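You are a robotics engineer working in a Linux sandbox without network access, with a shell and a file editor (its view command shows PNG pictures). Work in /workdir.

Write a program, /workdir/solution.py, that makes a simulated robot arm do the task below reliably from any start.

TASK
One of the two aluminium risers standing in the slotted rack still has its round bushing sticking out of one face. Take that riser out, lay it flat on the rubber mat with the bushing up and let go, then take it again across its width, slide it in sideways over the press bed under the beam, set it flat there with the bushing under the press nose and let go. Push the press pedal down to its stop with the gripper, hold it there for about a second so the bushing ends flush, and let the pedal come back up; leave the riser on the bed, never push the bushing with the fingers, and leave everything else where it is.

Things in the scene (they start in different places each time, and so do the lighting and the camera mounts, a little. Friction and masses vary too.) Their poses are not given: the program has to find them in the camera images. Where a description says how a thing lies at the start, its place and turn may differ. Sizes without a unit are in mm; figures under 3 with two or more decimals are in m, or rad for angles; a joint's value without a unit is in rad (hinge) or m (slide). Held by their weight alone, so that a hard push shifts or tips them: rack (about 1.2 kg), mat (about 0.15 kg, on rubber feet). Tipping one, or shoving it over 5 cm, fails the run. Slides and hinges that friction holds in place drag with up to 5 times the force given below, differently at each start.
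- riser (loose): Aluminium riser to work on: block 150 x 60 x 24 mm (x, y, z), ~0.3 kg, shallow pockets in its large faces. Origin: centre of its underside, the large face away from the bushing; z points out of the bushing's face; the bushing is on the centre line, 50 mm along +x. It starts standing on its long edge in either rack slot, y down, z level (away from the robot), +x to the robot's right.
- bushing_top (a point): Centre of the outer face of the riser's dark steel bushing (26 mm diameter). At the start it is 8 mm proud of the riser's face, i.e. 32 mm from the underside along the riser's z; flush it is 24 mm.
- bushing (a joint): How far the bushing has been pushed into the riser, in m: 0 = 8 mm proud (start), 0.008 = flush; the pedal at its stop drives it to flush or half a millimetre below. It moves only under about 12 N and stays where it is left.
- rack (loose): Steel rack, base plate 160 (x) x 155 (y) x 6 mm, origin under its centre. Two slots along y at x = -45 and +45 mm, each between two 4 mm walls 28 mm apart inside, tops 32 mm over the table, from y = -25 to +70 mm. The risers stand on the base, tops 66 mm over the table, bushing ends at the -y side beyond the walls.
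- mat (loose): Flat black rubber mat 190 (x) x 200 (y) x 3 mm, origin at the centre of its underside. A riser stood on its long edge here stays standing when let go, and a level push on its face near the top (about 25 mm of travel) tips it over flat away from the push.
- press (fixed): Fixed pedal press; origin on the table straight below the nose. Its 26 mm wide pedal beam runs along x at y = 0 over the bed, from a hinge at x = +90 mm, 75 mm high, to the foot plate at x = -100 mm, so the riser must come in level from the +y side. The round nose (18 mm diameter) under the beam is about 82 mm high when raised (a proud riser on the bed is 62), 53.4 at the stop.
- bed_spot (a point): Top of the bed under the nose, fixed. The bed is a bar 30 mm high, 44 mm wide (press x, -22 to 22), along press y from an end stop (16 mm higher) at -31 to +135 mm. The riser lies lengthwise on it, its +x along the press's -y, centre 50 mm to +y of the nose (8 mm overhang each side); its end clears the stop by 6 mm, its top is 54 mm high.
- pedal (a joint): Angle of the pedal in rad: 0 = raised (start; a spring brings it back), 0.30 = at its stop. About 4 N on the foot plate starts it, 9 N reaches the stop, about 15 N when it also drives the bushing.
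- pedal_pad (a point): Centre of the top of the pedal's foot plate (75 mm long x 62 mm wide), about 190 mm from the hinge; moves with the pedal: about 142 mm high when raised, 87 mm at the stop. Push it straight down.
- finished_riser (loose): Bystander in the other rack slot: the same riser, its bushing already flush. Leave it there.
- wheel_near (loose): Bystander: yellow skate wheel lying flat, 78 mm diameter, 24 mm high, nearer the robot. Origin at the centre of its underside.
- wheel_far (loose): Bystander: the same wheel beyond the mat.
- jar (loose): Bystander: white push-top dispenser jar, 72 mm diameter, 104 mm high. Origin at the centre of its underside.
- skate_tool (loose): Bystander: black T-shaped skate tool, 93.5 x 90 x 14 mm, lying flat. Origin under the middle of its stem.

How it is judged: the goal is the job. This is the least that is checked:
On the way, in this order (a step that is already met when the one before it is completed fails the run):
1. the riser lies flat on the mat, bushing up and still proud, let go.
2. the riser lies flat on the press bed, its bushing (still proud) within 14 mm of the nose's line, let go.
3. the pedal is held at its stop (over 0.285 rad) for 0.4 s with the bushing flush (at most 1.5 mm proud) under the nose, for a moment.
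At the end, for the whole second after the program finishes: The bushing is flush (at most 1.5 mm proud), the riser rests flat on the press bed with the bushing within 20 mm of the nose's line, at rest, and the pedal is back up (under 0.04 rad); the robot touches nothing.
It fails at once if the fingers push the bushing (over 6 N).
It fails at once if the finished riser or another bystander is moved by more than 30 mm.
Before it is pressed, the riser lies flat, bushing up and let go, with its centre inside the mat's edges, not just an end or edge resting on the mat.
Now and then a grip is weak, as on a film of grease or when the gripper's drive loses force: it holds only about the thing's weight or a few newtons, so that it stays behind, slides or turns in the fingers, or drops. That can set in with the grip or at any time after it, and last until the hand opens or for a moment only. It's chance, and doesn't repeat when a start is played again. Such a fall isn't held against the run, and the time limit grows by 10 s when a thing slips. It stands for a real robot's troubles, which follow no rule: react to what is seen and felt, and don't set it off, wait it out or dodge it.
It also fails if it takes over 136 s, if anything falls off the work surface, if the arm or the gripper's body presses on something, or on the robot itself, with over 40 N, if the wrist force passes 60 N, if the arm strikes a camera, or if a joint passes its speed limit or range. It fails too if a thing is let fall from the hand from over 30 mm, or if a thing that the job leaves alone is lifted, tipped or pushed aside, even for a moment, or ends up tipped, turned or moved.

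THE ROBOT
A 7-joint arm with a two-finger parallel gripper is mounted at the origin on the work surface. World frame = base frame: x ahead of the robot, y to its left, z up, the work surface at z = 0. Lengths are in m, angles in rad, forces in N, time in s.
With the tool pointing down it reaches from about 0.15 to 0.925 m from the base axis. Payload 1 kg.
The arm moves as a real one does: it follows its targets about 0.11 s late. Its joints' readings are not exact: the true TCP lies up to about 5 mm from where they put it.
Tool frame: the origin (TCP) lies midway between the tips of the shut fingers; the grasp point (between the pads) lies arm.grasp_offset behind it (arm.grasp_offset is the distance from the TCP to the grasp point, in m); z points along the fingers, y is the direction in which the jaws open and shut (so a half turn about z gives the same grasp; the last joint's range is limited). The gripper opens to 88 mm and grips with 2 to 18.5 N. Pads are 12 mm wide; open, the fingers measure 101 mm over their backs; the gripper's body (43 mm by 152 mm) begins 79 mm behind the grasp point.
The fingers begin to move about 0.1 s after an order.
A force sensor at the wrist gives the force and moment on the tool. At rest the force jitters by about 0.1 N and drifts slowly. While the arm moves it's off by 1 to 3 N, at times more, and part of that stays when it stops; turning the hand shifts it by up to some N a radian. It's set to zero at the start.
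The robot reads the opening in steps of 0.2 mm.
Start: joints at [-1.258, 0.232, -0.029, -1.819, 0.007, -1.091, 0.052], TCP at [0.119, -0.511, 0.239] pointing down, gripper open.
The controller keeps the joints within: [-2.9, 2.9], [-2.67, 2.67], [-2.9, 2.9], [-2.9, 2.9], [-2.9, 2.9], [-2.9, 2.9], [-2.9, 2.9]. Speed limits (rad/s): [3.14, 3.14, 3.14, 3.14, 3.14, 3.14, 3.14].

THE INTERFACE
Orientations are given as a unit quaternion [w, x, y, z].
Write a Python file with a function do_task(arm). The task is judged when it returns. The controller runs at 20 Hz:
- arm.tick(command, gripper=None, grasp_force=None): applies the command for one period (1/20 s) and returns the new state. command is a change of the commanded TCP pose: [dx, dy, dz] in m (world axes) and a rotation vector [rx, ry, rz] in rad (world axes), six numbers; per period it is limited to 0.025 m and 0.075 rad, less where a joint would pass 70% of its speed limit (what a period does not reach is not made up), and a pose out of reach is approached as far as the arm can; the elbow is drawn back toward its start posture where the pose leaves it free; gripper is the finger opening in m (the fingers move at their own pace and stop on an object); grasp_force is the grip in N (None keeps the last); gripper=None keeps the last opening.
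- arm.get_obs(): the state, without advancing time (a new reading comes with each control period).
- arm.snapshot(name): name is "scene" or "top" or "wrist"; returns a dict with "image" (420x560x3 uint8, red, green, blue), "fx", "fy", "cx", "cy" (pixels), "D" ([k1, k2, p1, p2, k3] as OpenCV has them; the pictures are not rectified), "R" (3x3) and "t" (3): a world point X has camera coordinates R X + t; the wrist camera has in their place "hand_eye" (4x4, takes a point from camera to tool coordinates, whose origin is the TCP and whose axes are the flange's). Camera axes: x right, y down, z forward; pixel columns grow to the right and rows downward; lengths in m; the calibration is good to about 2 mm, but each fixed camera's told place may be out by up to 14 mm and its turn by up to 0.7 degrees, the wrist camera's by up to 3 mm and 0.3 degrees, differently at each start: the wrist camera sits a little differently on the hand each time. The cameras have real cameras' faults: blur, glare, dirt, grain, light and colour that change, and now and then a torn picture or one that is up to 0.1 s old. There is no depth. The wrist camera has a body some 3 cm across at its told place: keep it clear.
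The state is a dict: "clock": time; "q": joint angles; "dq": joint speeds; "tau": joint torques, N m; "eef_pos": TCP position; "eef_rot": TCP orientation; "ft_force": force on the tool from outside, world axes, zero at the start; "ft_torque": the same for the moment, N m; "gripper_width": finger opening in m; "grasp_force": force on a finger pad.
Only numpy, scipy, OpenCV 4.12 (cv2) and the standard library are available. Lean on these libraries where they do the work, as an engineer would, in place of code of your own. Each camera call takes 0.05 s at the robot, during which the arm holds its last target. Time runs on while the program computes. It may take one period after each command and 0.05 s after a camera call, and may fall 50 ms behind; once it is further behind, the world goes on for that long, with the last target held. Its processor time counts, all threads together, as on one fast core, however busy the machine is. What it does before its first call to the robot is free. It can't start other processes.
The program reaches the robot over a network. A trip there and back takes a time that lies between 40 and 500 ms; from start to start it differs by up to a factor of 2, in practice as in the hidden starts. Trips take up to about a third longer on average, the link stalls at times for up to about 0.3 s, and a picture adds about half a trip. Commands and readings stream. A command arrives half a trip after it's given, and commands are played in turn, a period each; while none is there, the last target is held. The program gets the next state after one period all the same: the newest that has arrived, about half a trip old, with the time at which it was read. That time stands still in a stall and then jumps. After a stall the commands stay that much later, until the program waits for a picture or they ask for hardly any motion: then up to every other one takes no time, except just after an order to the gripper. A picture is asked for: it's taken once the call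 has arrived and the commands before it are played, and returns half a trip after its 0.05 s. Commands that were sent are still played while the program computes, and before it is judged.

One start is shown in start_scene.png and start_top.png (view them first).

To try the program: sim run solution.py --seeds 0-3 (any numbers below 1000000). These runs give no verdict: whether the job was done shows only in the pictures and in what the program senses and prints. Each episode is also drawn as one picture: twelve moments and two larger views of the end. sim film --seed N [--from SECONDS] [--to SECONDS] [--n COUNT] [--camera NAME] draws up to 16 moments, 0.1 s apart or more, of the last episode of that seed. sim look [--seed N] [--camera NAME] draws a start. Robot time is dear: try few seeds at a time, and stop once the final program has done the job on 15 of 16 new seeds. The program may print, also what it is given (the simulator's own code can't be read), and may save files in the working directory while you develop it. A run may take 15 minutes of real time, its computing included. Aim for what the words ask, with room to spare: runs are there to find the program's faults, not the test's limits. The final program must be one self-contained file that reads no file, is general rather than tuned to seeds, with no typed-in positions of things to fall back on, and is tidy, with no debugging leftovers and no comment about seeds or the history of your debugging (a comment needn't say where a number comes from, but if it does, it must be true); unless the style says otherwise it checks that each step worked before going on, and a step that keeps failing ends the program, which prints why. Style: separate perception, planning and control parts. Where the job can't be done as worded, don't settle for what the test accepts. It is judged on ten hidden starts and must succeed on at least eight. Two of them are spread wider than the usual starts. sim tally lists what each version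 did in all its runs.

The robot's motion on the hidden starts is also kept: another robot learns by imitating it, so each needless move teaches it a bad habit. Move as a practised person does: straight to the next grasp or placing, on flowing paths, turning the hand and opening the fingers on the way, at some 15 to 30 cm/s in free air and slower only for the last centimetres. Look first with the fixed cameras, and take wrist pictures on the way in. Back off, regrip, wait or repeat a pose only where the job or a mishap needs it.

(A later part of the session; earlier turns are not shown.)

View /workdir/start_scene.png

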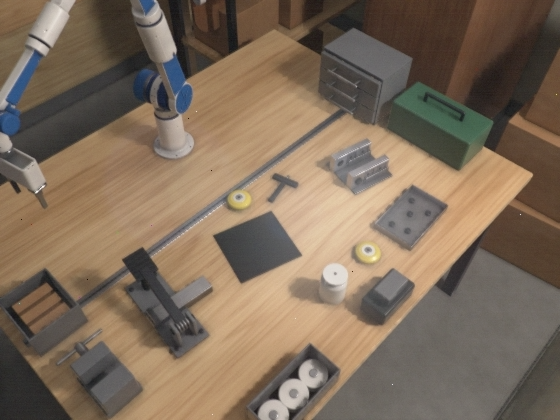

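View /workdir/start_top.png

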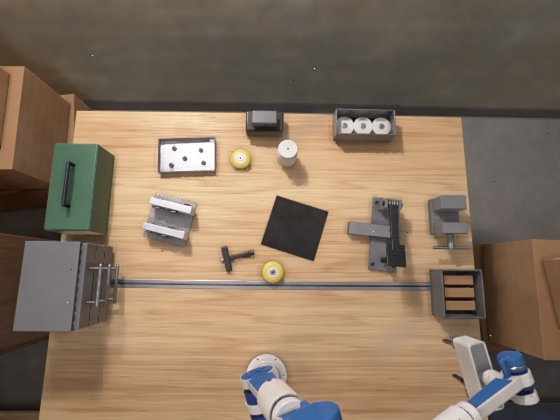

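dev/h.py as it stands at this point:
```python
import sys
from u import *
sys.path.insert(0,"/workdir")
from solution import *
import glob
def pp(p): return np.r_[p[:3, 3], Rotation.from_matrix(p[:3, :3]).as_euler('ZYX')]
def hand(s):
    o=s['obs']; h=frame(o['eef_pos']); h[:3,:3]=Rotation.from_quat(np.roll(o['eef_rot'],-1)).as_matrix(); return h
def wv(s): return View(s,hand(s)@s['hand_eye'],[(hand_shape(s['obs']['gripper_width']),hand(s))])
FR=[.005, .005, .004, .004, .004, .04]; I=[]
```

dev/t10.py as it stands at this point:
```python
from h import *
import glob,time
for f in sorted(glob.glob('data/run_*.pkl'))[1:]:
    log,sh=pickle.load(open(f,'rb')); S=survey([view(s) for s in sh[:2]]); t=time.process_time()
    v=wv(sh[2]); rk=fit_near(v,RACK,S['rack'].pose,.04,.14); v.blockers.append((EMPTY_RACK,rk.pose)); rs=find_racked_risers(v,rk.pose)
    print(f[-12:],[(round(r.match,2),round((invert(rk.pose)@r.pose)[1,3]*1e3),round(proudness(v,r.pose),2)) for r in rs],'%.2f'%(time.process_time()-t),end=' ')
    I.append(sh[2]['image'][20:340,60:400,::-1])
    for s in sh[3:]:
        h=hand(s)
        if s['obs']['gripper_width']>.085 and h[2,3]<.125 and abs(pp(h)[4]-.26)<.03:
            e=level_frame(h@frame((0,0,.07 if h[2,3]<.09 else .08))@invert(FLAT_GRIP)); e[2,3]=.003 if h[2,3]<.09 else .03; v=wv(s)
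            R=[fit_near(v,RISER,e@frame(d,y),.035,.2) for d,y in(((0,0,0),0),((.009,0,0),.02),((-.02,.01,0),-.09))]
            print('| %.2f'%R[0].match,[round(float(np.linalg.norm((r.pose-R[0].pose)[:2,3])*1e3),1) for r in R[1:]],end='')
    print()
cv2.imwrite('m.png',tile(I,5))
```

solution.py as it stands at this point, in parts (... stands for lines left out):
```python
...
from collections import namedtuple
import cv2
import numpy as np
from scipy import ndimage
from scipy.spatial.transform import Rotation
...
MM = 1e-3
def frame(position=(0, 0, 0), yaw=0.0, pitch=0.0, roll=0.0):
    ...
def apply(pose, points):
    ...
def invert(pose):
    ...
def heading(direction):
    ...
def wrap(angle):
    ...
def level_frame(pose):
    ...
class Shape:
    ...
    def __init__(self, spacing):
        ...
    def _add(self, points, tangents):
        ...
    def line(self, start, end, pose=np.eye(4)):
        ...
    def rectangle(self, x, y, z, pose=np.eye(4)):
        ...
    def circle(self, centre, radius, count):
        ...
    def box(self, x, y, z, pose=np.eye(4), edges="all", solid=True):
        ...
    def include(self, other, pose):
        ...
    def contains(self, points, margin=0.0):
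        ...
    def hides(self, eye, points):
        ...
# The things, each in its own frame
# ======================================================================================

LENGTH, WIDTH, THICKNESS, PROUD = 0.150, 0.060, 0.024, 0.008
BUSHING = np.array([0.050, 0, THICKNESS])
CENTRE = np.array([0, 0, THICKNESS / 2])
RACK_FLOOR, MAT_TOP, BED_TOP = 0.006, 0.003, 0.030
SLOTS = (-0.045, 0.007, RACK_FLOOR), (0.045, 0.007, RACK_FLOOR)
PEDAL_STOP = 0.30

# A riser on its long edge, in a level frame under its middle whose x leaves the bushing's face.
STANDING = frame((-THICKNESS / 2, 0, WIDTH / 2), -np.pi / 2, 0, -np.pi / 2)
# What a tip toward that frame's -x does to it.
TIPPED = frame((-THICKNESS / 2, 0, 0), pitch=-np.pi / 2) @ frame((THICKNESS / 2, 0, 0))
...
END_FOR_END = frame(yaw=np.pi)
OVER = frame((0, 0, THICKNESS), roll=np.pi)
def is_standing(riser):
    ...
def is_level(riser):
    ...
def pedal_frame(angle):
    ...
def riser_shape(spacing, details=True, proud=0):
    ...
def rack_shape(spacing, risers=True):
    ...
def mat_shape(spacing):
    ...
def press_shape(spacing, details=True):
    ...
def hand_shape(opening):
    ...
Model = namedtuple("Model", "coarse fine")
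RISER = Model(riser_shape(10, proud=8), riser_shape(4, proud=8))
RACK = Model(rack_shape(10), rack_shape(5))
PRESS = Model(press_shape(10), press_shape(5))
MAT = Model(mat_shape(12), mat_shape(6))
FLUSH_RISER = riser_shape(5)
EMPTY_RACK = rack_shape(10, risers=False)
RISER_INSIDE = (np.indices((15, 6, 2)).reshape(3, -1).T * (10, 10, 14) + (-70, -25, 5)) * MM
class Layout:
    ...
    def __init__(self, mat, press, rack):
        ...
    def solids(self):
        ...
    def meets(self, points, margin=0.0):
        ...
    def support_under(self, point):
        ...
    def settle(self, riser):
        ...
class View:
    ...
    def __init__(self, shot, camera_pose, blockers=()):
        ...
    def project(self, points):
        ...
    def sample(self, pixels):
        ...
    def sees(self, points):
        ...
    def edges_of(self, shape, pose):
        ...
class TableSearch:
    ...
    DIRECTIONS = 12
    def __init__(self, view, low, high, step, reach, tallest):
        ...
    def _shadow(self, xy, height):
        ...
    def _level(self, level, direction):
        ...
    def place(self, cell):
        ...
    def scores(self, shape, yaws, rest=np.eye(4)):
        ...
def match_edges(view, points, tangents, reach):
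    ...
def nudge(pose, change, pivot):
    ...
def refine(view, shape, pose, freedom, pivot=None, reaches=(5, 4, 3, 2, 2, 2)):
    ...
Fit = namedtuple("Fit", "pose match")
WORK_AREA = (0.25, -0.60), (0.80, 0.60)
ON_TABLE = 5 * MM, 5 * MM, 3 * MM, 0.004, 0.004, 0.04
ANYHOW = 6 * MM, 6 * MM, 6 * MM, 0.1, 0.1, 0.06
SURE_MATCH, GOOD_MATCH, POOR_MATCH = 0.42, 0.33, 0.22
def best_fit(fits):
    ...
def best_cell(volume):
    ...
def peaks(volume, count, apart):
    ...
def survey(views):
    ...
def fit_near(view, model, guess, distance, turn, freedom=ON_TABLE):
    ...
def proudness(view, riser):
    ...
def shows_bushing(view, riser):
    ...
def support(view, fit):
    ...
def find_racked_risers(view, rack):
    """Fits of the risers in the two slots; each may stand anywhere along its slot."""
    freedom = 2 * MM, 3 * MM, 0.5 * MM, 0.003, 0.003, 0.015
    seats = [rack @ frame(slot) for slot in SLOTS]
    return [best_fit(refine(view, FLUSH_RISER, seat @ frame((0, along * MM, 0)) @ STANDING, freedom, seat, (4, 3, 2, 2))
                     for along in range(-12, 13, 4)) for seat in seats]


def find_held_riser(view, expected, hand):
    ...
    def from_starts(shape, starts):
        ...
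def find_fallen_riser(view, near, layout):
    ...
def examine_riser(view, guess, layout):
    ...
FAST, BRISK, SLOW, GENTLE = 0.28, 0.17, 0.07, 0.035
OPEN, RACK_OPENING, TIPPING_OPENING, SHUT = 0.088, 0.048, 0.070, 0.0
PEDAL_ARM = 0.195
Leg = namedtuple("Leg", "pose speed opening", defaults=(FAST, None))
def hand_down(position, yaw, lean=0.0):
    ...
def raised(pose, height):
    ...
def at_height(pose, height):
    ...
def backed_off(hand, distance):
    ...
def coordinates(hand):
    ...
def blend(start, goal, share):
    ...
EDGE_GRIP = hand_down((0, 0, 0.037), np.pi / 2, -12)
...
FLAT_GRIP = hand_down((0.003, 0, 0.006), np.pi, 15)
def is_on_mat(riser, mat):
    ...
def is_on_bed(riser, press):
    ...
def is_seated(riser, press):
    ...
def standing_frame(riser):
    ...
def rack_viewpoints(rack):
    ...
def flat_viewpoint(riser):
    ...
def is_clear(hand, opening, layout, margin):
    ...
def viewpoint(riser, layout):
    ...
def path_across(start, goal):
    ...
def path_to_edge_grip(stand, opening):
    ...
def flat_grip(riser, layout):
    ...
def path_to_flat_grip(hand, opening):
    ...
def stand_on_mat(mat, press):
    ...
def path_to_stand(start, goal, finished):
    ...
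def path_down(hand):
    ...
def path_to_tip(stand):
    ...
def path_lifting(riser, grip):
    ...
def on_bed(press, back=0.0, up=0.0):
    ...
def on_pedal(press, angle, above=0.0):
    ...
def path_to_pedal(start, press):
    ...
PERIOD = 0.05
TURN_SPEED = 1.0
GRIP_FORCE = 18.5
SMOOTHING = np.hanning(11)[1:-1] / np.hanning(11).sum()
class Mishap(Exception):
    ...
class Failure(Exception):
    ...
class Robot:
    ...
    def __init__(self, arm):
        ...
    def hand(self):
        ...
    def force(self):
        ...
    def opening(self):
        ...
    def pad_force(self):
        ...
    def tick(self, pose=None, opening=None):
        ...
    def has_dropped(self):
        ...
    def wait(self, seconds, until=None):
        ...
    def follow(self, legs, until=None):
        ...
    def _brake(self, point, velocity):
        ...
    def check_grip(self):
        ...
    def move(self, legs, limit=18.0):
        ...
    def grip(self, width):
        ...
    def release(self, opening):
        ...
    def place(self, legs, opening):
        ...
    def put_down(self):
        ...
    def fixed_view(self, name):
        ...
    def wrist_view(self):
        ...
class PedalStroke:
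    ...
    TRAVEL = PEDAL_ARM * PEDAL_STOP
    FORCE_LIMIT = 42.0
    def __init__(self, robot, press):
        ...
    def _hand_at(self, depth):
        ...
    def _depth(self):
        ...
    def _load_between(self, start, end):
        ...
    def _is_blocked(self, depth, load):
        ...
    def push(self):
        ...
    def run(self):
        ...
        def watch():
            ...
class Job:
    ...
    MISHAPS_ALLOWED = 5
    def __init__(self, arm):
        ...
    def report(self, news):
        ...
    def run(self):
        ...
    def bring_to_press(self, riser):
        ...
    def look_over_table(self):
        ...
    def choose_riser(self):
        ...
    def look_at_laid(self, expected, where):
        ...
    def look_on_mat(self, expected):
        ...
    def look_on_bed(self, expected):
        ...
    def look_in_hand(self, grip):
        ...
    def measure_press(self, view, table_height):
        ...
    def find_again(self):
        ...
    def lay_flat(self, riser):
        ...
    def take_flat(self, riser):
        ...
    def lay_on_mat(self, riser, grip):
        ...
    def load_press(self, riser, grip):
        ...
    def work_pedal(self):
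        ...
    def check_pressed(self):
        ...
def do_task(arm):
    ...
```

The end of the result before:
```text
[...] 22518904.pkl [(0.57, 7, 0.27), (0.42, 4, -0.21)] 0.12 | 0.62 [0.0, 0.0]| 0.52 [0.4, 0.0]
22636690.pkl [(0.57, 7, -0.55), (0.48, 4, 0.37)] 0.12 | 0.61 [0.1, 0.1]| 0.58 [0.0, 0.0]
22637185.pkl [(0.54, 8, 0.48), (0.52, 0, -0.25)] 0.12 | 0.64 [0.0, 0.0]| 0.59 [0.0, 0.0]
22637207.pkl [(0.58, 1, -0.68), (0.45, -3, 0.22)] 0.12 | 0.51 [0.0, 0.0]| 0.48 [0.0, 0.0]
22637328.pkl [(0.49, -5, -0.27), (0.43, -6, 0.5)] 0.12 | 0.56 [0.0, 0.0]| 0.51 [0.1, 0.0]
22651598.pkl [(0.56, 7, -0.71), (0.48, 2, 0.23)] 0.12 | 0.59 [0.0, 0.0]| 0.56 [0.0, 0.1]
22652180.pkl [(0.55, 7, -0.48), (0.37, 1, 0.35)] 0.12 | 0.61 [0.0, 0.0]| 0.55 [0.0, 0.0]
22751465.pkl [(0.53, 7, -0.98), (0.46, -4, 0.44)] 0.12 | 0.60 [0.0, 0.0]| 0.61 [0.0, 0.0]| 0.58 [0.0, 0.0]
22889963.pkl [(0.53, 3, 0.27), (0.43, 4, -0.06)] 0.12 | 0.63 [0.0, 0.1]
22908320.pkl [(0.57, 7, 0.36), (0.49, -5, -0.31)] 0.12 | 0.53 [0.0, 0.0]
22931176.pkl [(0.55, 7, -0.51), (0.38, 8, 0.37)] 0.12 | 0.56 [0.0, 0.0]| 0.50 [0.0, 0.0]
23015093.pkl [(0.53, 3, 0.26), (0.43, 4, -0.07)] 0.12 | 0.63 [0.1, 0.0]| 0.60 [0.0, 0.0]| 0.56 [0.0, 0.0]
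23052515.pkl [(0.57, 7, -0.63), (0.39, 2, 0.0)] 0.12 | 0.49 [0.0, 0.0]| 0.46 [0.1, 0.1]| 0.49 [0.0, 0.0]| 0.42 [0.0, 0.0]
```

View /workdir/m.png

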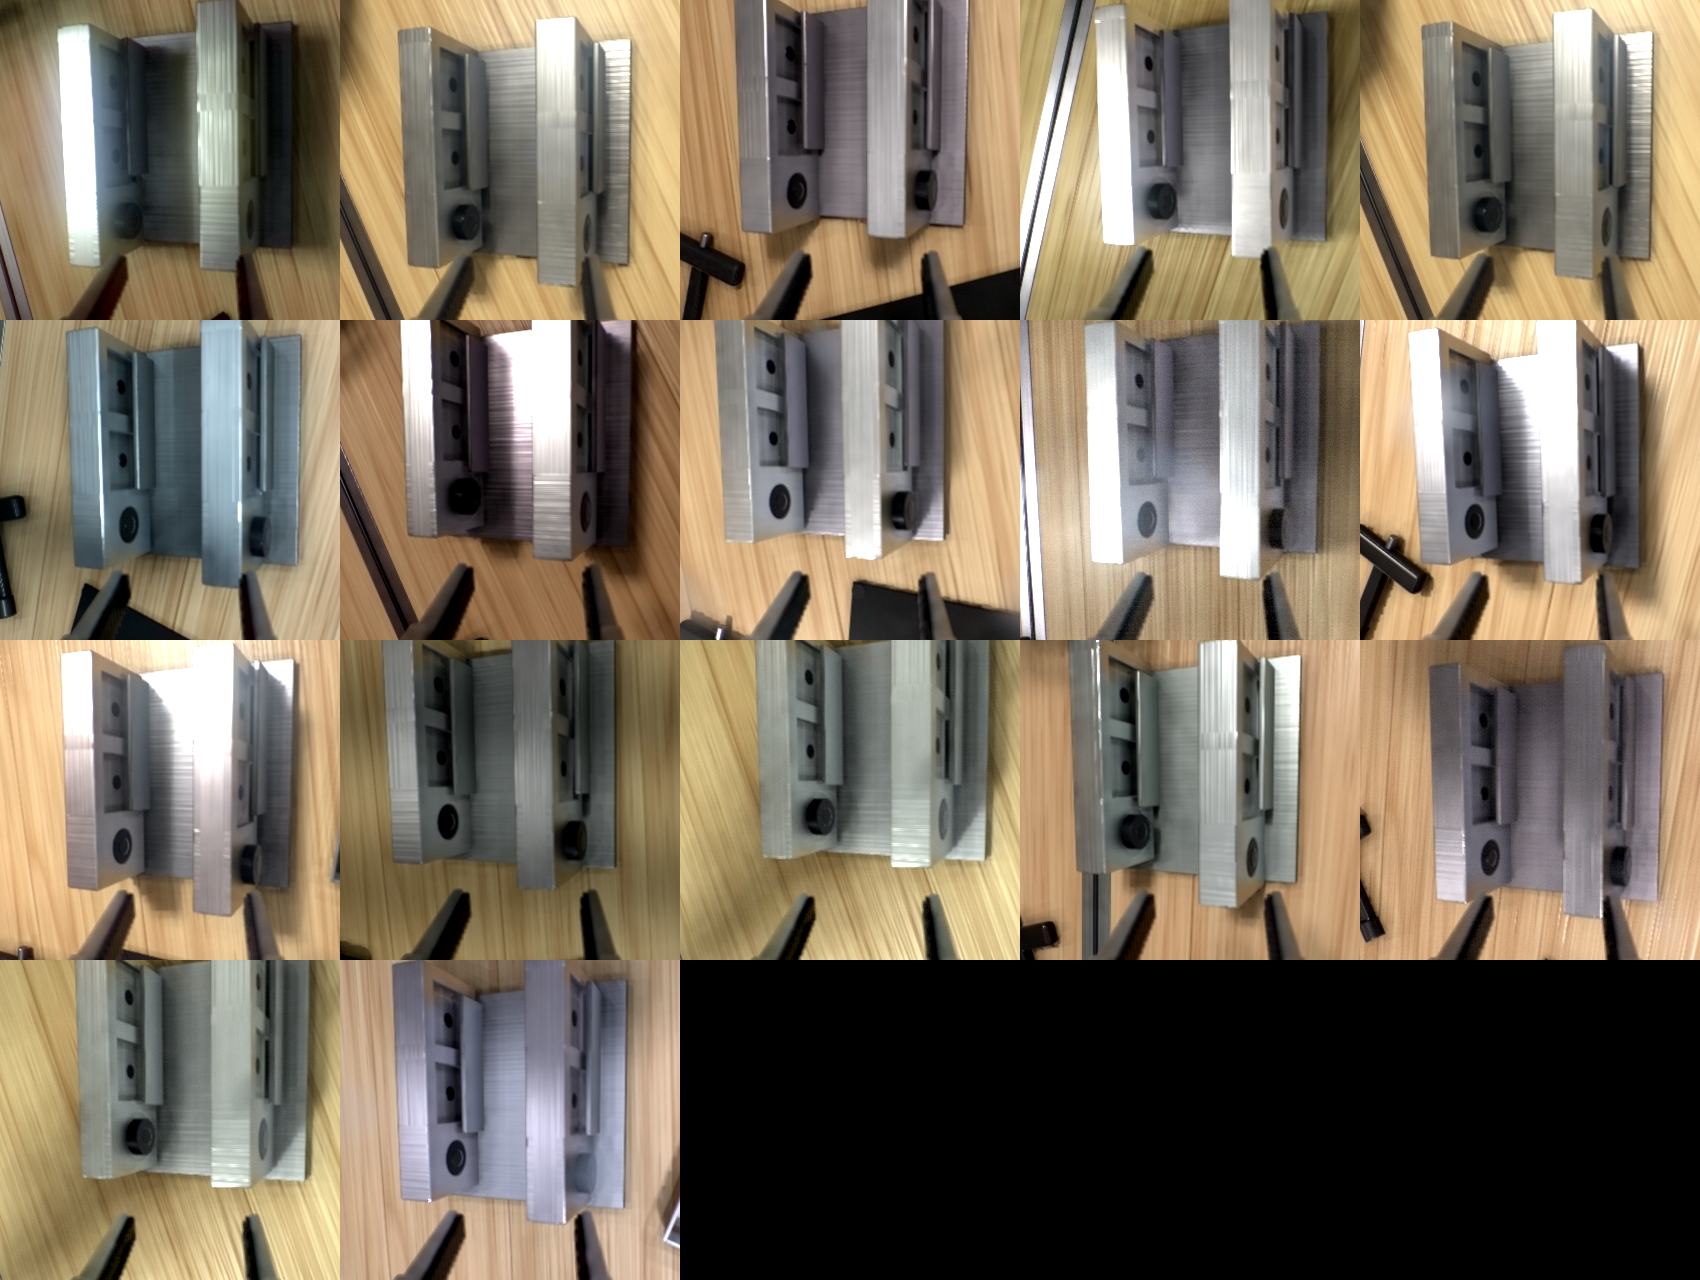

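```bash
cd /workdir; sed -i 's/SLOTS = (-0.045, 0.007, RACK_FLOOR), (0.045, 0.007, RACK_FLOOR)/SLOTS = (-0.045, 0.003, RACK_FLOOR), (0.045, 0.003, RACK_FLOOR)/; s/for along in range(-12, 13, 4))/for along in range(-16, 17, 4))/' solution.py
cat > dev/t11.py <<'E'
from h import *
log,sh=pickle.load(open('data/run_22637185.pkl','rb')); P=frame((.5358,-.2213,0),np.radians(5))
S=Shape(10); S.boxes=[b for i,b in enumerate(PRESS.coarse.boxes) if i>1]
out=[]
for c,g,o in log:
    h=hand({'obs':o}); pts=apply(invert(P)@h,hand_shape(o['gripper_width']).points)
    d=min(np.linalg.norm(np.maximum(np.maximum(lo-l,l-hi),0),axis=1).min() for p,lo,hi in S.boxes for l in[(pts-p[:3,3])@p[:3,:3]])
    if d<.04: out.append('%.1f:%.0f'%(o['clock'],d*1e3))
print(*out[:110])
E
python3 dev/t11.py; python3 dev/t10.py | cut -c1-70; awk 'length>120{print FILENAME": "FNR}' solution.py; sed -n '395,1000p' solution.py
```

```text
18.6:36 18.7:27 18.7:24 18.7:22 18.8:20 18.8:18 18.9:17 19.0:17 19.0:17 19.1:17 19.1:17 19.1:17 19.1:17 19.2:17 19.2:17 19.3:17 19.4:17 19.5:17 19.5:17 19.6:17 19.6:17 19.7:18 19.7:19 19.8:20 19.8:22 19.8:26 19.9:27 19.9:26 20.0:27 20.1:29 20.1:29 20.2:29 20.8:30 20.9:30 20.9:30 21.0:30 21.0:30 21.1:30 21.2:30 21.2:30 21.3:30 21.3:30 21.4:30 21.4:30 21.4:30 21.5:30 21.6:30 21.6:31 21.6:33 21.7:37 22.0:39 22.1:35 22.2:28 22.2:24 22.2:22 22.3:19 22.3:16 22.4:15 22.4:14 22.5:13 22.6:10 22.6:8 22.7:6 22.7:3 22.8:1 22.8:0 22.9:0 22.9:0 22.9:0 22.9:0 23.0:0 23.1:0 23.2:0 23.2:0 23.3:0 23.3:0 23.4:0 23.4:0 23.5:0 23.5:0 23.6:0 23.6:0 23.7:0 23.7:0 23.8:0 23.8:0 23.8:0 23.9:0 24.0:0 24.0:0 24.1:0 24.1:0 24.2:0 24.2:0 24.3:0 24.3:0 24.4:0 24.4:0 24.4:0 24.5:0 24.6:0 24.6:0 24.6:0 24.7:0 24.7:0 24.7:0 24.8:0 24.8:0 24.9:0 25.0:0
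22195694.pkl [(0.39, -6, 0.39), (0.47, -1, -0.03)] 0.13 | 0.64 [0.0, 0
22195873.pkl [(0.55, 3, 0.26), (0.42, 0, -0.12)] 0.13 | 0.58 [0.0, 0.0
22516894.pkl [(0.62, -5, -0.7), (0.46, 0, 0.22)] 0.13 | 0.63 [0.0, 0.0
22517507.pkl [(0.51, 2, 0.41), (0.48, 0, -0.15)] 0.13 | 0.54 [0.0, 0.0
22518904.pkl [(0.57, 3, 0.27), (0.42, 0, -0.21)] 0.13 | 0.62 [0.0, 0.0
22636690.pkl [(0.57, 1, -0.56), (0.48, -3, 0.36)] 0.13 | 0.61 [0.1, 0.
22637185.pkl [(0.54, 8, 0.48), (0.52, 0, -0.25)] 0.13 | 0.64 [0.0, 0.0
22637207.pkl [(0.58, 1, -0.68), (0.45, -3, 0.22)] 0.13 | 0.51 [0.0, 0.
22637328.pkl [(0.48, 3, -0.27), (0.42, 3, 0.5)] 0.13 | 0.56 [0.0, 0.0]
22651598.pkl [(0.56, 8, -0.69), (0.48, 3, 0.22)] 0.13 | 0.59 [0.0, 0.0
22652180.pkl [(0.55, 3, -0.48), (0.37, -3, 0.34)] 0.13 | 0.61 [0.0, 0.
22751465.pkl [(0.53, 6, -0.98), (0.46, -4, 0.44)] 0.13 | 0.60 [0.0, 0.
22889963.pkl [(0.53, 3, 0.28), (0.43, 4, -0.06)] 0.13 | 0.63 [0.0, 0.1
22908320.pkl [(0.57, 3, 0.37), (0.48, -10, -0.31)] 0.13 | 0.53 [0.0, 0
22931176.pkl [(0.55, 3, -0.52), (0.38, 3, 0.35)] 0.13 | 0.56 [0.0, 0.0
23015093.pkl [(0.53, 3, 0.26), (0.43, 4, -0.07)] 0.13 | 0.63 [0.1, 0.0
23052515.pkl [(0.57, 8, -0.64), (0.39, 2, 0.0)] 0.13 | 0.49 [0.0, 0.0]
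solution.py: 1046
solution.py: 1207
    found = offsets[best] + 0.25 * np.clip((before[pick] - after[pick]) / bend, -1, 1)
    return pixels, normals, found, strength[pick] ** 2


def nudge(pose, change, pivot):
    """The pose shifted by change[:3] and turned by change[3:], in the axes of the pivot frame."""
    step = np.eye(4)
    step[:3, :3] = Rotation.from_rotvec(change[3:]).as_matrix()
    step[:3, 3] = change[:3]
    return pivot @ step @ invert(pivot) @ pose


def refine(view, shape, pose, freedom, pivot=None, reaches=(5, 4, 3, 2, 2, 2)):
    """Fits the shape's edges to the picture; returns the pose and the share of edges that match.

    freedom holds how far the pose may be out along and about the axes of the pivot frame,
    which by default is level and at the shape's origin.
    """
    pivot = frame(pose[:3, 3]) if pivot is None else pivot
    freedom = np.asarray(freedom, float)
    points, tangents = view.edges_of(shape, pose)
    if len(points) < 12:
        return pose, 0.0
    change, fitted = np.zeros(6), pose
    for reach in reaches:
        world = apply(fitted, points)
        pixels, normals, found, weights = match_edges(view, world, tangents @ fitted[:3, :3].T, reach)
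        arms, axes = world - pivot[:3, 3], pivot[:3, :3].T
        motions = [np.broadcast_to(axis, world.shape) for axis in axes] + [np.cross(axis, arms) for axis in axes]
        jacobian = ((view.project(world + 1e-4 * np.array(motions)) - pixels) * normals).sum(2).T / 1e-4 * freedom
        step = np.zeros(6)
        for _ in range(3):
            trust = weights / (1 + ((found - jacobian @ step) / (0.35 * reach)) ** 2) / 4
            step = np.linalg.solve(jacobian.T @ (trust[:, None] * jacobian) + np.eye(6),
                                   jacobian.T @ (trust * found) - change)
        change += step
        fitted = nudge(pose, change * freedom, pivot)
    return fitted, float(np.mean(weights * np.exp(-0.5 * (found - jacobian @ step) ** 2)))


Fit = namedtuple("Fit", "pose match")

WORK_AREA = (0.25, -0.60), (0.80, 0.60)
ON_TABLE = 5 * MM, 5 * MM, 3 * MM, 0.004, 0.004, 0.04
ANYHOW = 6 * MM, 6 * MM, 6 * MM, 0.1, 0.1, 0.06
SURE_MATCH, GOOD_MATCH, POOR_MATCH = 0.42, 0.33, 0.22


def best_fit(fits):
    return Fit(*max(fits, key=lambda fit: fit[1]))


def best_cell(volume):
    return np.array(np.unravel_index(np.argmax(volume), volume.shape))


def peaks(volume, count, apart):
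    """The cells of the highest scores, none within some cells of another."""
    for _ in range(count):
        cell = best_cell(volume)
        yield cell
        volume[tuple(slice(max(c - apart, 0), c + apart + 1) for c in cell)] = 0


def survey(views):
    """Fits of the mat, the press and the rack from the two fixed cameras, by name."""
    yaws = np.radians(np.arange(-60, 61, 5))
    searches = [TableSearch(view, *WORK_AREA, 5 * MM, 0.18, 0.16) for view in views]
    places = searches[0].place(np.moveaxis(np.indices(searches[0].size), 0, -1))
    free = np.ones(searches[0].size, bool)
    found, offsets = {}, []
    for name, outline, model, room in (("mat", mat_shape(20), MAT, 0.16),
                                       ("press", press_shape(16, details=False), PRESS, 0.19),
                                       ("rack", rack_shape(16), RACK, 0.0)):
        # The cameras' calibrations disagree: the things found so far tell by how many cells.
        offset = np.round(np.mean(offsets, 0)).astype(int) if offsets else np.zeros(2, int)
        slack = 5 if offsets else 10
        volumes = [search.scores(outline, yaws) for search in searches]
        volumes[1] = np.roll(volumes[1], -offset, (1, 2))
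        spread = [ndimage.maximum_filter(volume, (3, 2 * slack + 1, 2 * slack + 1)) for volume in volumes]
        cell = best_cell(np.maximum(volumes[0] + spread[1], volumes[1] + spread[0]) * free)
        low, high = np.maximum(cell - (1, slack, slack), 0), cell + (2, slack + 1, slack + 1)
        windows = [volume[tuple(map(slice, low, high))] for volume in volumes]
        cells = [low + best_cell(windows[0]), low + best_cell(windows[1]) + (0, *offset)]
        offsets.append(cells[1][1:] - cells[0][1:])
        poses = [refine(view, model.coarse, frame((*searches[0].place(cell[1:]), 0), yaws[cell[0]]),
                        (5 * MM, 5 * MM, 0, 0, 0, 0.06), reaches=(2, 1.5, 1.5))[0] for view, cell in zip(views, cells)]
        # Each camera's result is carried halfway to the other's; the clearer picture counts more.
        halfway = np.mean(offsets, 0) * searches[0].step / 2
        scores = np.array([window.max() for window in windows])
        x, y, yaw = np.average([(*(pose[:2, 3] + sign * halfway), heading(pose[:3, 0]))
                                for pose, sign in zip(poses, (1, -1))], 0, scores ** 4 + 1e-9)
        found[name] = Fit(frame((x, y, 0), yaw), scores.mean())
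        free &= np.linalg.norm(places - (x, y), axis=-1) > room
    return found


def fit_near(view, model, guess, distance, turn, freedom=ON_TABLE):
    """Finds a thing within a distance and a turn of a guess."""
    base = level_frame(guess)
    rest = invert(base) @ guess
    extent = apply(rest, model.coarse.points)
    search = TableSearch(view, base[:2, 3] - distance, base[:2, 3] + distance, 2 * MM,
                         np.linalg.norm(extent[:, :2], axis=1).max(), min(extent[:, 2].max(), 0.7 * view.eye[2]))
    yaws = heading(base[:3, 0]) + np.linspace(-turn, turn, 11)
    starts = [frame((*search.place(cell[1:]), 0), yaws[cell[0]]) @ rest
              for cell in peaks(search.scores(model.coarse, yaws, rest), 5, 1)]
    return best_fit(refine(view, model.fine, start, freedom) for start in [guess, *starts])


def proudness(view, riser):
    """Evidence that the bushing is proud (up to 1) or flush (down to -1).

    Seen at a slant, a proud bushing hides a crescent of the face beside its hole. The crescent is
    then about as dark as the hole; otherwise it is as bright as the face around it.
    """
    eye = apply(invert(riser), view.eye) - BUSHING
    if eye[2] < 0.02:
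        return 0.0
    spots = (np.indices((47, 57)).reshape(2, -1).T - (23, 28)) * MM
    points = apply(riser, BUSHING + np.c_[spots, np.zeros(len(spots))])
    brightness = np.exp(view.sample(view.project(points)[None])[0, :, 0])
    seen = view.sees(points)
    rise = (eye[:2] - spots) * PROUD / eye[2]
    share = np.clip(-(spots * rise).sum(1) / ((rise * rise).sum(1) + 1e-12), 0, 1)
    from_hole, from_proud = np.linalg.norm(spots, axis=1), np.linalg.norm(spots + share[:, None] * rise, axis=1)
    hole = seen & (from_hole < 11 * MM)
    crescent = seen & (from_hole > 15 * MM) & (from_proud < 11.5 * MM)
    if min(hole.sum(), crescent.sum()) < 10:
        return 0.0
    face = seen & (from_proud > 15.5 * MM) & (np.linalg.norm(spots - spots[crescent].mean(0), axis=1) < 22 * MM)
    if face.sum() < 10:
        return 0.0
    hole, crescent, face = (np.median(brightness[part]) for part in (hole, crescent, face))
    return float(np.clip((face + hole - 2 * crescent) / (face + hole), -1, 1))


def shows_bushing(view, riser):
    """Whether the face turned to the camera has the dark bushing in it; the underside is plain."""
    angles = np.linspace(0, 2 * np.pi, 24, endpoint=False)
    ring = np.c_[np.cos(angles), np.sin(angles), np.zeros(24)]
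    inside, around = (view.sample(view.project(apply(riser, BUSHING + radius * ring))[None])[0, :, 0]
                      for radius in (9 * MM, 21 * MM))
    return np.median(around) - np.median(inside) > 0.15


def support(view, fit):
    """How far a riser fit's match exceeds chance, weighted by how much distinct outline it shows."""
    points, _ = view.edges_of(FLUSH_RISER, fit.pose)
    cells = np.unique(np.round(view.project(apply(fit.pose, points)) / 6), axis=0)
    return (fit.match - GOOD_MATCH) * np.sqrt(len(cells))


def find_racked_risers(view, rack):
    """Fits of the risers in the two slots; each may stand anywhere along its slot."""
    freedom = 2 * MM, 3 * MM, 0.5 * MM, 0.003, 0.003, 0.015
    seats = [rack @ frame(slot) for slot in SLOTS]
    return [best_fit(refine(view, FLUSH_RISER, seat @ frame((0, along * MM, 0)) @ STANDING, freedom, seat, (4, 3, 2, 2))
                     for along in range(-16, 17, 4)) for seat in seats]


def find_held_riser(view, expected, hand):
    """The riser in the fingers, which may have slid along the pads or turned between them."""
    pivot = hand @ frame((0, 0, -10 * MM))
    freedom = 5 * MM, 2 * MM, 4 * MM, 0.01, 0.06, 0.01

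    def from_starts(shape, starts):
        return best_fit(refine(view, shape, nudge(expected, np.r_[np.multiply(shift, MM), 0, turn, 0], pivot),
                               freedom, pivot, (8, 6, 4, 3, 2)) for shift, turn in starts)

    fit = from_starts(RISER.fine, [((along, across, 0), 0) for along in (-4, 0, 4) for across in (-1.5, 1.5)])
    if fit.match > SURE_MATCH:
        return fit
    shifts = (0, 0, 0), (0, 0, 8), (-9, 0, 3), (9, 0, 3)
    rough = from_starts(RISER.coarse, [(shift, turn) for turn in np.radians(np.arange(-28, 29, 7)) for shift in shifts])
    slipped = Fit(*refine(view, RISER.fine, rough.pose, freedom, pivot))
    return slipped if slipped.match > fit.match + 0.05 else fit


def find_fallen_riser(view, near, layout):
    """The riser within a hand's breadth of a place, lying or standing, level or propped up.

    From above its faces look alike, so it is returned bushing up or standing as it did in the rack.
    """
    search = TableSearch(view, near[:2] - 0.12, near[:2] + 0.12, 3 * MM, 0.085, 0.10)
    yaws = np.radians(np.arange(0, 360, 5))
    rests = [frame((0, 0, MAT_TOP)), frame((0, 0, BED_TOP)), frame((0, 0, MAT_TOP)) @ STANDING]
    rests += [frame((0, 0, 0.018), pitch=pitch) for pitch in (-0.22, 0.22)]
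    rests += [frame((0, 0, 0.016), roll=roll) for roll in (-0.5, 0.5)]
    fits = [Fit(np.eye(4), 0.0)]
    for rest in rests:
        starts = [frame((*search.place(cell[1:]), 0), yaws[cell[0]]) @ rest
                  for cell in peaks(search.scores(RISER.coarse, yaws, rest), 16, 3)]
        starts = [start for start in starts if not layout.meets(apply(start, RISER_INSIDE), -6 * MM)]
        fits += [Fit(*refine(view, FLUSH_RISER, start, ANYHOW, reaches=(4, 3, 2, 2))) for start in starts[:4]]
    fits = [fit for fit in fits if not layout.meets(apply(fit.pose, RISER_INSIDE), -3 * MM)]
    block = max(fits, key=lambda fit: support(view, fit))
    ends = block.pose, block.pose @ END_FOR_END
    if not is_standing(block.pose):
        return best_fit(refine(view, FLUSH_RISER, pose, ANYHOW) for pose in ends) if block.match else block
    pose = min(ends, key=lambda pose: pose[:3, 0] @ layout.press[:3, 1])
    return Fit(pose @ OVER if pose[2, 1] > 0 else pose, block.match)


def examine_riser(view, guess, layout):
    """Fits a fallen riser from close by, and tells its ends and its faces apart."""
    flush = Model(RISER.coarse, FLUSH_RISER)
    fits = []
    for start in (guess, guess @ END_FOR_END):
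        fits.append(refine(view, FLUSH_RISER, start, ANYHOW, reaches=(8, 6, 4, 3, 2, 2)))
        fits.append(refine(view, FLUSH_RISER, fit_near(view, flush, layout.settle(start), 0.016, 0.08).pose, ANYHOW))
    pose, match = best_fit(fits)
    shown = pose if apply(invert(pose), view.eye)[2] > THICKNESS / 2 else pose @ OVER
    return Fit(shown if shows_bushing(view, shown) else shown @ OVER, match)


# ======================================================================================
# Planning: hand poses, and paths as lists of legs
# ======================================================================================

FAST, BRISK, SLOW, GENTLE = 0.28, 0.17, 0.07, 0.035
OPEN, RACK_OPENING, TIPPING_OPENING, SHUT = 0.088, 0.048, 0.070, 0.0
PEDAL_ARM = 0.195

Leg = namedtuple("Leg", "pose speed opening", defaults=(FAST, None))


def hand_down(position, yaw, lean=0.0):
    """A hand that points down, its camera on the yaw side, leaning toward the camera by some degrees."""
    return frame(position, yaw, np.radians(lean), np.pi)


def raised(pose, height):
    return frame((0, 0, height)) @ pose


def at_height(pose, height):
    return raised(pose, height - pose[2, 3])


def backed_off(hand, distance):
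    return hand @ frame((0, 0, -distance))


def coordinates(hand):
    """Position, yaw, pitch and roll of a hand, the yaw on the turn that the last joint can reach."""
    yaw, pitch, roll = Rotation.from_matrix(hand[:3, :3]).as_euler("ZYX")
    middle = heading(hand[:2, 3]) + 0.35
    return np.r_[hand[:3, 3], middle + wrap(yaw - middle), pitch, roll % (2 * np.pi)]


def blend(start, goal, share):
    mixed = (1 - share) * coordinates(start) + share * coordinates(goal)
    return frame(mixed[:3], *mixed[3:])


# Across the thickness, in the standing frame: the hand leans so that its camera stays over the rack.
EDGE_GRIP = hand_down((0, 0, 0.037), np.pi / 2, -12)
# Across the width, in the riser's frame: it leans so that its body stays clear of the foot plate.
FLAT_GRIP = hand_down((0.003, 0, 0.006), np.pi, 15)


def is_on_mat(riser, mat):
    """Whether the riser lies flat on the mat with its centre well inside the edges."""
    x, y, z = apply(invert(mat), riser[:3, 3])
    return is_level(riser) and max(abs(x), abs(y)) < 0.07 and z < 0.012


def is_on_bed(riser, press):
    x, y, z = apply(invert(press), riser[:3, 3])
    return is_level(riser) and abs(x) < 0.024 and 0.02 < y < 0.14 and abs(z - BED_TOP) < 0.008


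def is_seated(riser, press):
    return is_on_bed(riser, press) and np.linalg.norm(apply(invert(press) @ riser, BUSHING)[:2]) < 0.007


def standing_frame(riser):
    """The level frame under a standing riser whose x leaves the bushing's face."""
    centre = apply(riser, CENTRE)
    return frame((*centre[:2], np.clip(centre[2] - WIDTH / 2, 0, None)), heading(riser[:3, 2]))


def rack_viewpoints(rack):
    """The camera beyond the far riser, so that both bushings show; then two steeper slants."""
    return [rack @ frame(place, pitch=slant) @ hand_down((0, 0, 0), np.pi / 2, -12)
            for place, slant in (((0.050, -0.060, 0.115), 0.33), ((0.085, -0.070, 0.105), 0.5),
                                 ((0.0, -0.070, 0.110), 0.5))]


def flat_viewpoint(riser):
    return backed_off(riser @ FLAT_GRIP, 0.07)


def is_clear(hand, opening, layout, margin):
    return not layout.meets(apply(hand, hand_shape(opening).points), margin)


def viewpoint(riser, layout):
    """A close look at a fallen riser, on the way to gripping it."""
    hand = flat_viewpoint(riser)
    if is_standing(riser):
        hand = standing_frame(riser) @ frame((0.04, -0.05, 0.115), pitch=0.33) @ hand_down((0, 0, 0), np.pi / 2, -12)
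    while not is_clear(hand, OPEN, layout, 0.015):
        hand = raised(hand, 0.02)
    return hand


def path_across(start, goal):
    """From the start posture to a goal, high enough on the way to pass over the press."""
    middle = blend(start, goal, 0.55)
    return [Leg(at_height(middle, max(middle[2, 3], 0.21)), opening=RACK_OPENING), Leg(goal)]


def path_to_edge_grip(stand, opening):
    hand = stand @ EDGE_GRIP
    return [Leg(raised(hand, 0.055), FAST, opening), Leg(raised(hand, 0.012), BRISK), Leg(hand, SLOW)]


def flat_grip(riser, layout):
    """The hand's pose and opening across a lying riser, as near its middle as there is room; or None."""
    for along in (0, -0.012, 0.012, -0.024, -0.036):
        for opening in (OPEN, 0.072):
            hand = riser @ frame((along, 0, 0)) @ FLAT_GRIP
            lowest_tip = hand[2, 3] - abs(hand[2, 1]) * opening / 2
            hand = backed_off(hand, np.clip(0.008 - lowest_tip, 0, 0.010))
            if all(is_clear(backed_off(hand, back), opening, layout, 0.004) for back in (0, 0.02, 0.04)):
                return hand, opening
    return None


def path_to_flat_grip(hand, opening):
    return [Leg(backed_off(hand, 0.045), BRISK, opening), Leg(backed_off(hand, 0.012), BRISK), Leg(hand, SLOW)]


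def stand_on_mat(mat, press):
    """Where to stand the riser so that it falls on the mat's middle, in line with the bed."""
    return frame((*mat[:2, 3], MAT_TOP), heading(press[:3, 0])) @ frame((0.035, 0, 0))


def path_to_stand(start, goal, finished):
    """Carries a standing riser just over the rack's walls, or over the finished riser if that is in the way."""
    hands = start @ EDGE_GRIP, goal @ EDGE_GRIP
    line = np.outer(np.linspace(-0.5, 0.5, 7), (0, LENGTH, 0))
    swept = np.vstack([apply(invert(standing_frame(finished)) @ blend(*hands, share) @ invert(EDGE_GRIP), line)
                       for share in np.linspace(0, 1, 25)])
    in_the_way = (np.abs(swept[:, :2]) < (0.05, 0.10)).all(1).any()
    lift = (0.088 if in_the_way else 0.062) - start[2, 3]
    return [Leg(raised(hands[0], 0.010), SLOW), Leg(raised(hands[0], max(lift, 0.03)), BRISK),
            Leg(raised(hands[1], 0.080 if in_the_way else 0.050))]


def path_down(hand):
    """The last centimetres of a placing; it ends a hair low, so that the riser rests when let go."""
    return [Leg(raised(hand, 0.012), BRISK), Leg(raised(hand, -0.0005), GENTLE)]


def path_to_tip(stand):
    """With the hand open round the riser, push the bushing's face near its top with the finger there."""
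    gap = (TIPPING_OPENING - THICKNESS) / 2
    return [Leg(stand @ frame((-travel, 0, 0.014)) @ EDGE_GRIP, speed)
            for travel, speed in ((gap - 0.008, SLOW), (gap + 0.030, 0.08))]


def path_lifting(riser, grip):
    """Lifts a lying riser until all of it would pass over the bed."""
    hand = riser @ grip
    return [Leg(raised(hand, 0.008), SLOW), Leg(raised(hand, max(0.052 - riser[2, 3], 0.045)), BRISK)]


def on_bed(press, back=0.0, up=0.0):
    """The riser's seat on the bed, or a pose back from it and above it."""
    return level_frame(press) @ frame((0, 0.0505 + back, BED_TOP + up), -np.pi / 2)


def on_pedal(press, angle, above=0.0):
    """The shut fingers' tips on the foot plate when the pedal is at an angle."""
    point = apply(level_frame(press) @ pedal_frame(angle), (-PEDAL_ARM, 0, 0.012))
    return hand_down(point + (0, 0, above), heading(press[:3, 1]))


def path_to_pedal(start, press):
    over = on_pedal(press, 0, 0.035)
    return [Leg(at_height(blend(start, over, 0.2), over[2, 3]), opening=SHUT), Leg(over),
            Leg(on_pedal(press, 0, 0.014), BRISK)]


# ======================================================================================
# Control
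# ======================================================================================

PERIOD = 0.05
TURN_SPEED = 1.0
GRIP_FORCE = 18.5
SMOOTHING = np.hanning(11)[1:-1] / np.hanning(11).sum()


class Mishap(Exception):
    """A step went wrong in a way that a fresh look and another try may mend."""


class Failure(Exception):
    """The job cannot go on."""


class Robot:
    """Plays smooth paths on the arm and reads its sensors."""

    def __init__(self, arm):
        self.arm = arm
        self.state = arm.get_obs()
        self.target = self.hand
        self.unloaded = self.force
        self.held = None  # the width of the thing in the fingers
        self.last_held_at = None

    @property
    def hand(self):
        """The hand's pose as last read."""
        pose = frame(self.state["eef_pos"])
        pose[:3, :3] = Rotation.from_quat(np.roll(self.state["eef_rot"], -1)).as_matrix()
        return pose

    @property
    def force(self):
        return np.array(self.state["ft_force"])

    @property
    def opening(self):
        return self.state["gripper_width"]

    @property
    def pad_force(self):
        return self.state["grasp_force"]

    def tick(self, pose=None, opening=None):
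        pose = self.target if pose is None else pose
        turn = Rotation.from_matrix(pose[:3, :3] @ self.target[:3, :3].T).as_rotvec()
        self.state = self.arm.tick(np.r_[pose[:3, 3] - self.target[:3, 3], turn], opening, GRIP_FORCE)
        self.target = pose
        if self.held and self.pad_force > 0.3 and not self.has_dropped():
            self.last_held_at = self.state["eef_pos"]

    def has_dropped(self):
        return self.held is not None and self.opening < self.held - 0.008

    def wait(self, seconds, until=None):
        """Holds the target for a time, or until a condition holds."""
        for _ in range(round(seconds / PERIOD)):
            self.tick()
            if until and until():
                return

    def follow(self, legs, until=None):
        """Runs through the legs without stopping, the corners rounded; stops early once until() holds.

        A leg's opening is ordered as the leg begins. Returns whether it stopped early.
        """
        knots, times, orders = [coordinates(self.target)], [0.0], {}
        for leg in legs:
            if leg.opening is not None:
                orders[int(times[-1] / PERIOD) + (len(SMOOTHING) // 2 if times[-1] else 0)] = leg.opening
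            knots.append(coordinates(leg.pose))
            change = knots[-1] - knots[-2]
            times.append(times[-1] + max(np.linalg.norm(change[:3]) / leg.speed,
                                         np.linalg.norm(change[3:]) / TURN_SPEED, 1e-3))
        clock = PERIOD * np.arange(2 - len(SMOOTHING), np.ceil(times[-1] / PERIOD) + len(SMOOTHING))
        path = np.array([np.convolve(np.interp(clock, times, values), SMOOTHING, "valid")
                         for values in np.transpose(knots)]).T
        for index, point in enumerate(path):
            self.tick(frame(point[:3], *point[3:]), orders.get(index))
            if until and until():
                self._brake(point, point - path[max(index - 1, 0)])
                return True
        return False

    def _brake(self, point, velocity):
        if np.linalg.norm(velocity[:3]) > SLOW * PERIOD:
            for share in (0.6, 0.3, 0.1):
                point = point + share * velocity
                self.tick(frame(point[:3], *point[3:]))

    def check_grip(self):
        if self.has_dropped():
            raise Mishap("the riser slipped from the fingers")

    def move(self, legs, limit=18.0):
        """Follows a path that should be free, watching the wrist force and the grip."""
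        if self.follow(legs, lambda: self.has_dropped() or np.linalg.norm(self.force - self.unloaded) > limit):
            self.check_grip()
            self.follow([Leg(raised(self.hand, 0.002))])
            raise Mishap("the hand met something on its way")

    def grip(self, width):
        """Shuts the fingers and checks that they stop on a thing of this width."""
        self.held, self.last_held_at = width, self.state["eef_pos"]
        self.tick(opening=SHUT)
        self.wait(1.5, lambda: self.has_dropped() or self.pad_force > 1 and self.opening < width + 0.002)
        if abs(self.opening - width) > 0.007:
            raise Mishap(f"the fingers stopped at {self.opening / MM:.0f} mm, not at {width / MM:.0f} mm")

    def release(self, opening):
        self.held = None
        self.tick(opening=opening)
        self.wait(0.15)

    def place(self, legs, opening):
        """Carries the thing to its support and lets go; an early touch there ends the way down."""
        try:
            self.move(legs)
        except Mishap:
            miss = self.target[:3, 3] - legs[-1].pose[:3, 3]
            if self.has_dropped() or np.linalg.norm(miss[:2]) > 0.012 or miss[2] > 0.02:
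                raise
        self.release(opening)

    def put_down(self):
        """If a thing is still in the fingers, lowers it until it touches and lets go."""
        if self.held and not self.has_dropped():
            self.wait(0.5)
            start = self.force[2]
            if self.follow([Leg(at_height(self.target, 0.008), 0.008)], lambda: self.force[2] - start > 2.5):
                self.tick(self.hand)
            self.release(min(self.held + 0.015, OPEN))
        self.held = None

    def fixed_view(self, name):
        shot = self.arm.snapshot(name)
        to_camera = frame(shot["t"])
        to_camera[:3, :3] = shot["R"]
        return View(shot, invert(to_camera))

    def wrist_view(self):
        """A wrist picture, taken once the arm has caught up with its target."""
        self.wait(0.2)
        shot = self.arm.snapshot("wrist")
        self.tick()
        self.target, self.unloaded = self.hand, self.force
        return View(shot, self.hand @ shot["hand_eye"], [(hand_shape(self.opening), self.hand)])


class PedalStroke:
    """One stroke of the pedal by feel. Depths are in m below the raised foot plate, as planned."""

    TRAVEL = PEDAL_ARM * PEDAL_STOP
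    FORCE_LIMIT = 42.0

    def __init__(self, robot, press):
        self.robot, self.press = robot, press
        self.top = on_pedal(press, 0)[2, 3]
        self.touch = None
        self.felt = []

    def _hand_at(self, depth):
        return at_height(on_pedal(self.press, np.clip(depth / PEDAL_ARM, 0, PEDAL_STOP)), self.top - depth)

    def _depth(self):
        return self.top - self.robot.hand[2, 3]

    def _load_between(self, start, end):
        """The usual force over a part of the stroke, given as distances before the stop."""
        stop = self.touch + self.TRAVEL
        loads = [load for depth, load in self.felt if stop - start < depth < stop - end]
        return np.median(loads) if loads else np.nan

    def _is_blocked(self, depth, load):
        """Whether the force has risen while the hand has stood still."""
        return any(depth - before < 0.0005 and load - less > 3.5 for before, less in self.felt)

    def push(self):
        """Goes down, slower toward the stop, until the hand is blocked there; returns the stop's depth."""
        robot, doubt = self.robot, 0.005
        depth, speed, last_free = self.top - robot.target[2, 3], 0.0, -doubt
        while True:
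            now, load = self._depth(), robot.force[2] - robot.unloaded[2]
            if self.touch is None and (robot.pad_force > 1 or load > 6):
                self.touch = np.clip(min(last_free + 0.001, now), -doubt, doubt)
            if self.touch is None:
                last_free = now
            stop = (-doubt if self.touch is None else self.touch) + self.TRAVEL
            if self.touch is not None and now > stop - 0.006 and self._is_blocked(now, load):
                return now
            if load > self.FORCE_LIMIT or depth > stop + 0.014:
                robot.tick(self._hand_at(now))
                robot.follow([Leg(self._hand_at(-0.03), BRISK)])
                raise Mishap("the pedal's stop was not felt where it should be")
            self.felt.append((now, load))
            speed = min(speed + 0.015, np.clip(6 * (stop - depth), 0.0035, 0.05))
            depth += speed * PERIOD
            robot.tick(self._hand_at(depth))

    def run(self):
        """Pushes, holds and lets up; returns whether it felt the bushing go in and the pedal come back."""
        robot = self.robot
        stop = self.push()
        robot.tick(self._hand_at(stop + 0.0008))
        robot.wait(0.3)
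        left_behind = []

        def watch():
            left_behind.append(robot.pad_force < 0.3 and self._depth() > self.touch + 0.009)

        robot.follow([Leg(self._hand_at(depth), 0.1) for depth in np.linspace(stop, 0, 4)[1:]]
                     + [Leg(self._hand_at(-0.045), BRISK)], watch)
        robot.wait(1.0, lambda: watch() or self._depth() < -0.03)
        return self._load_between(0.016, 0.001) > self._load_between(0.050, 0.023) + 2.5 and not any(left_behind)
```

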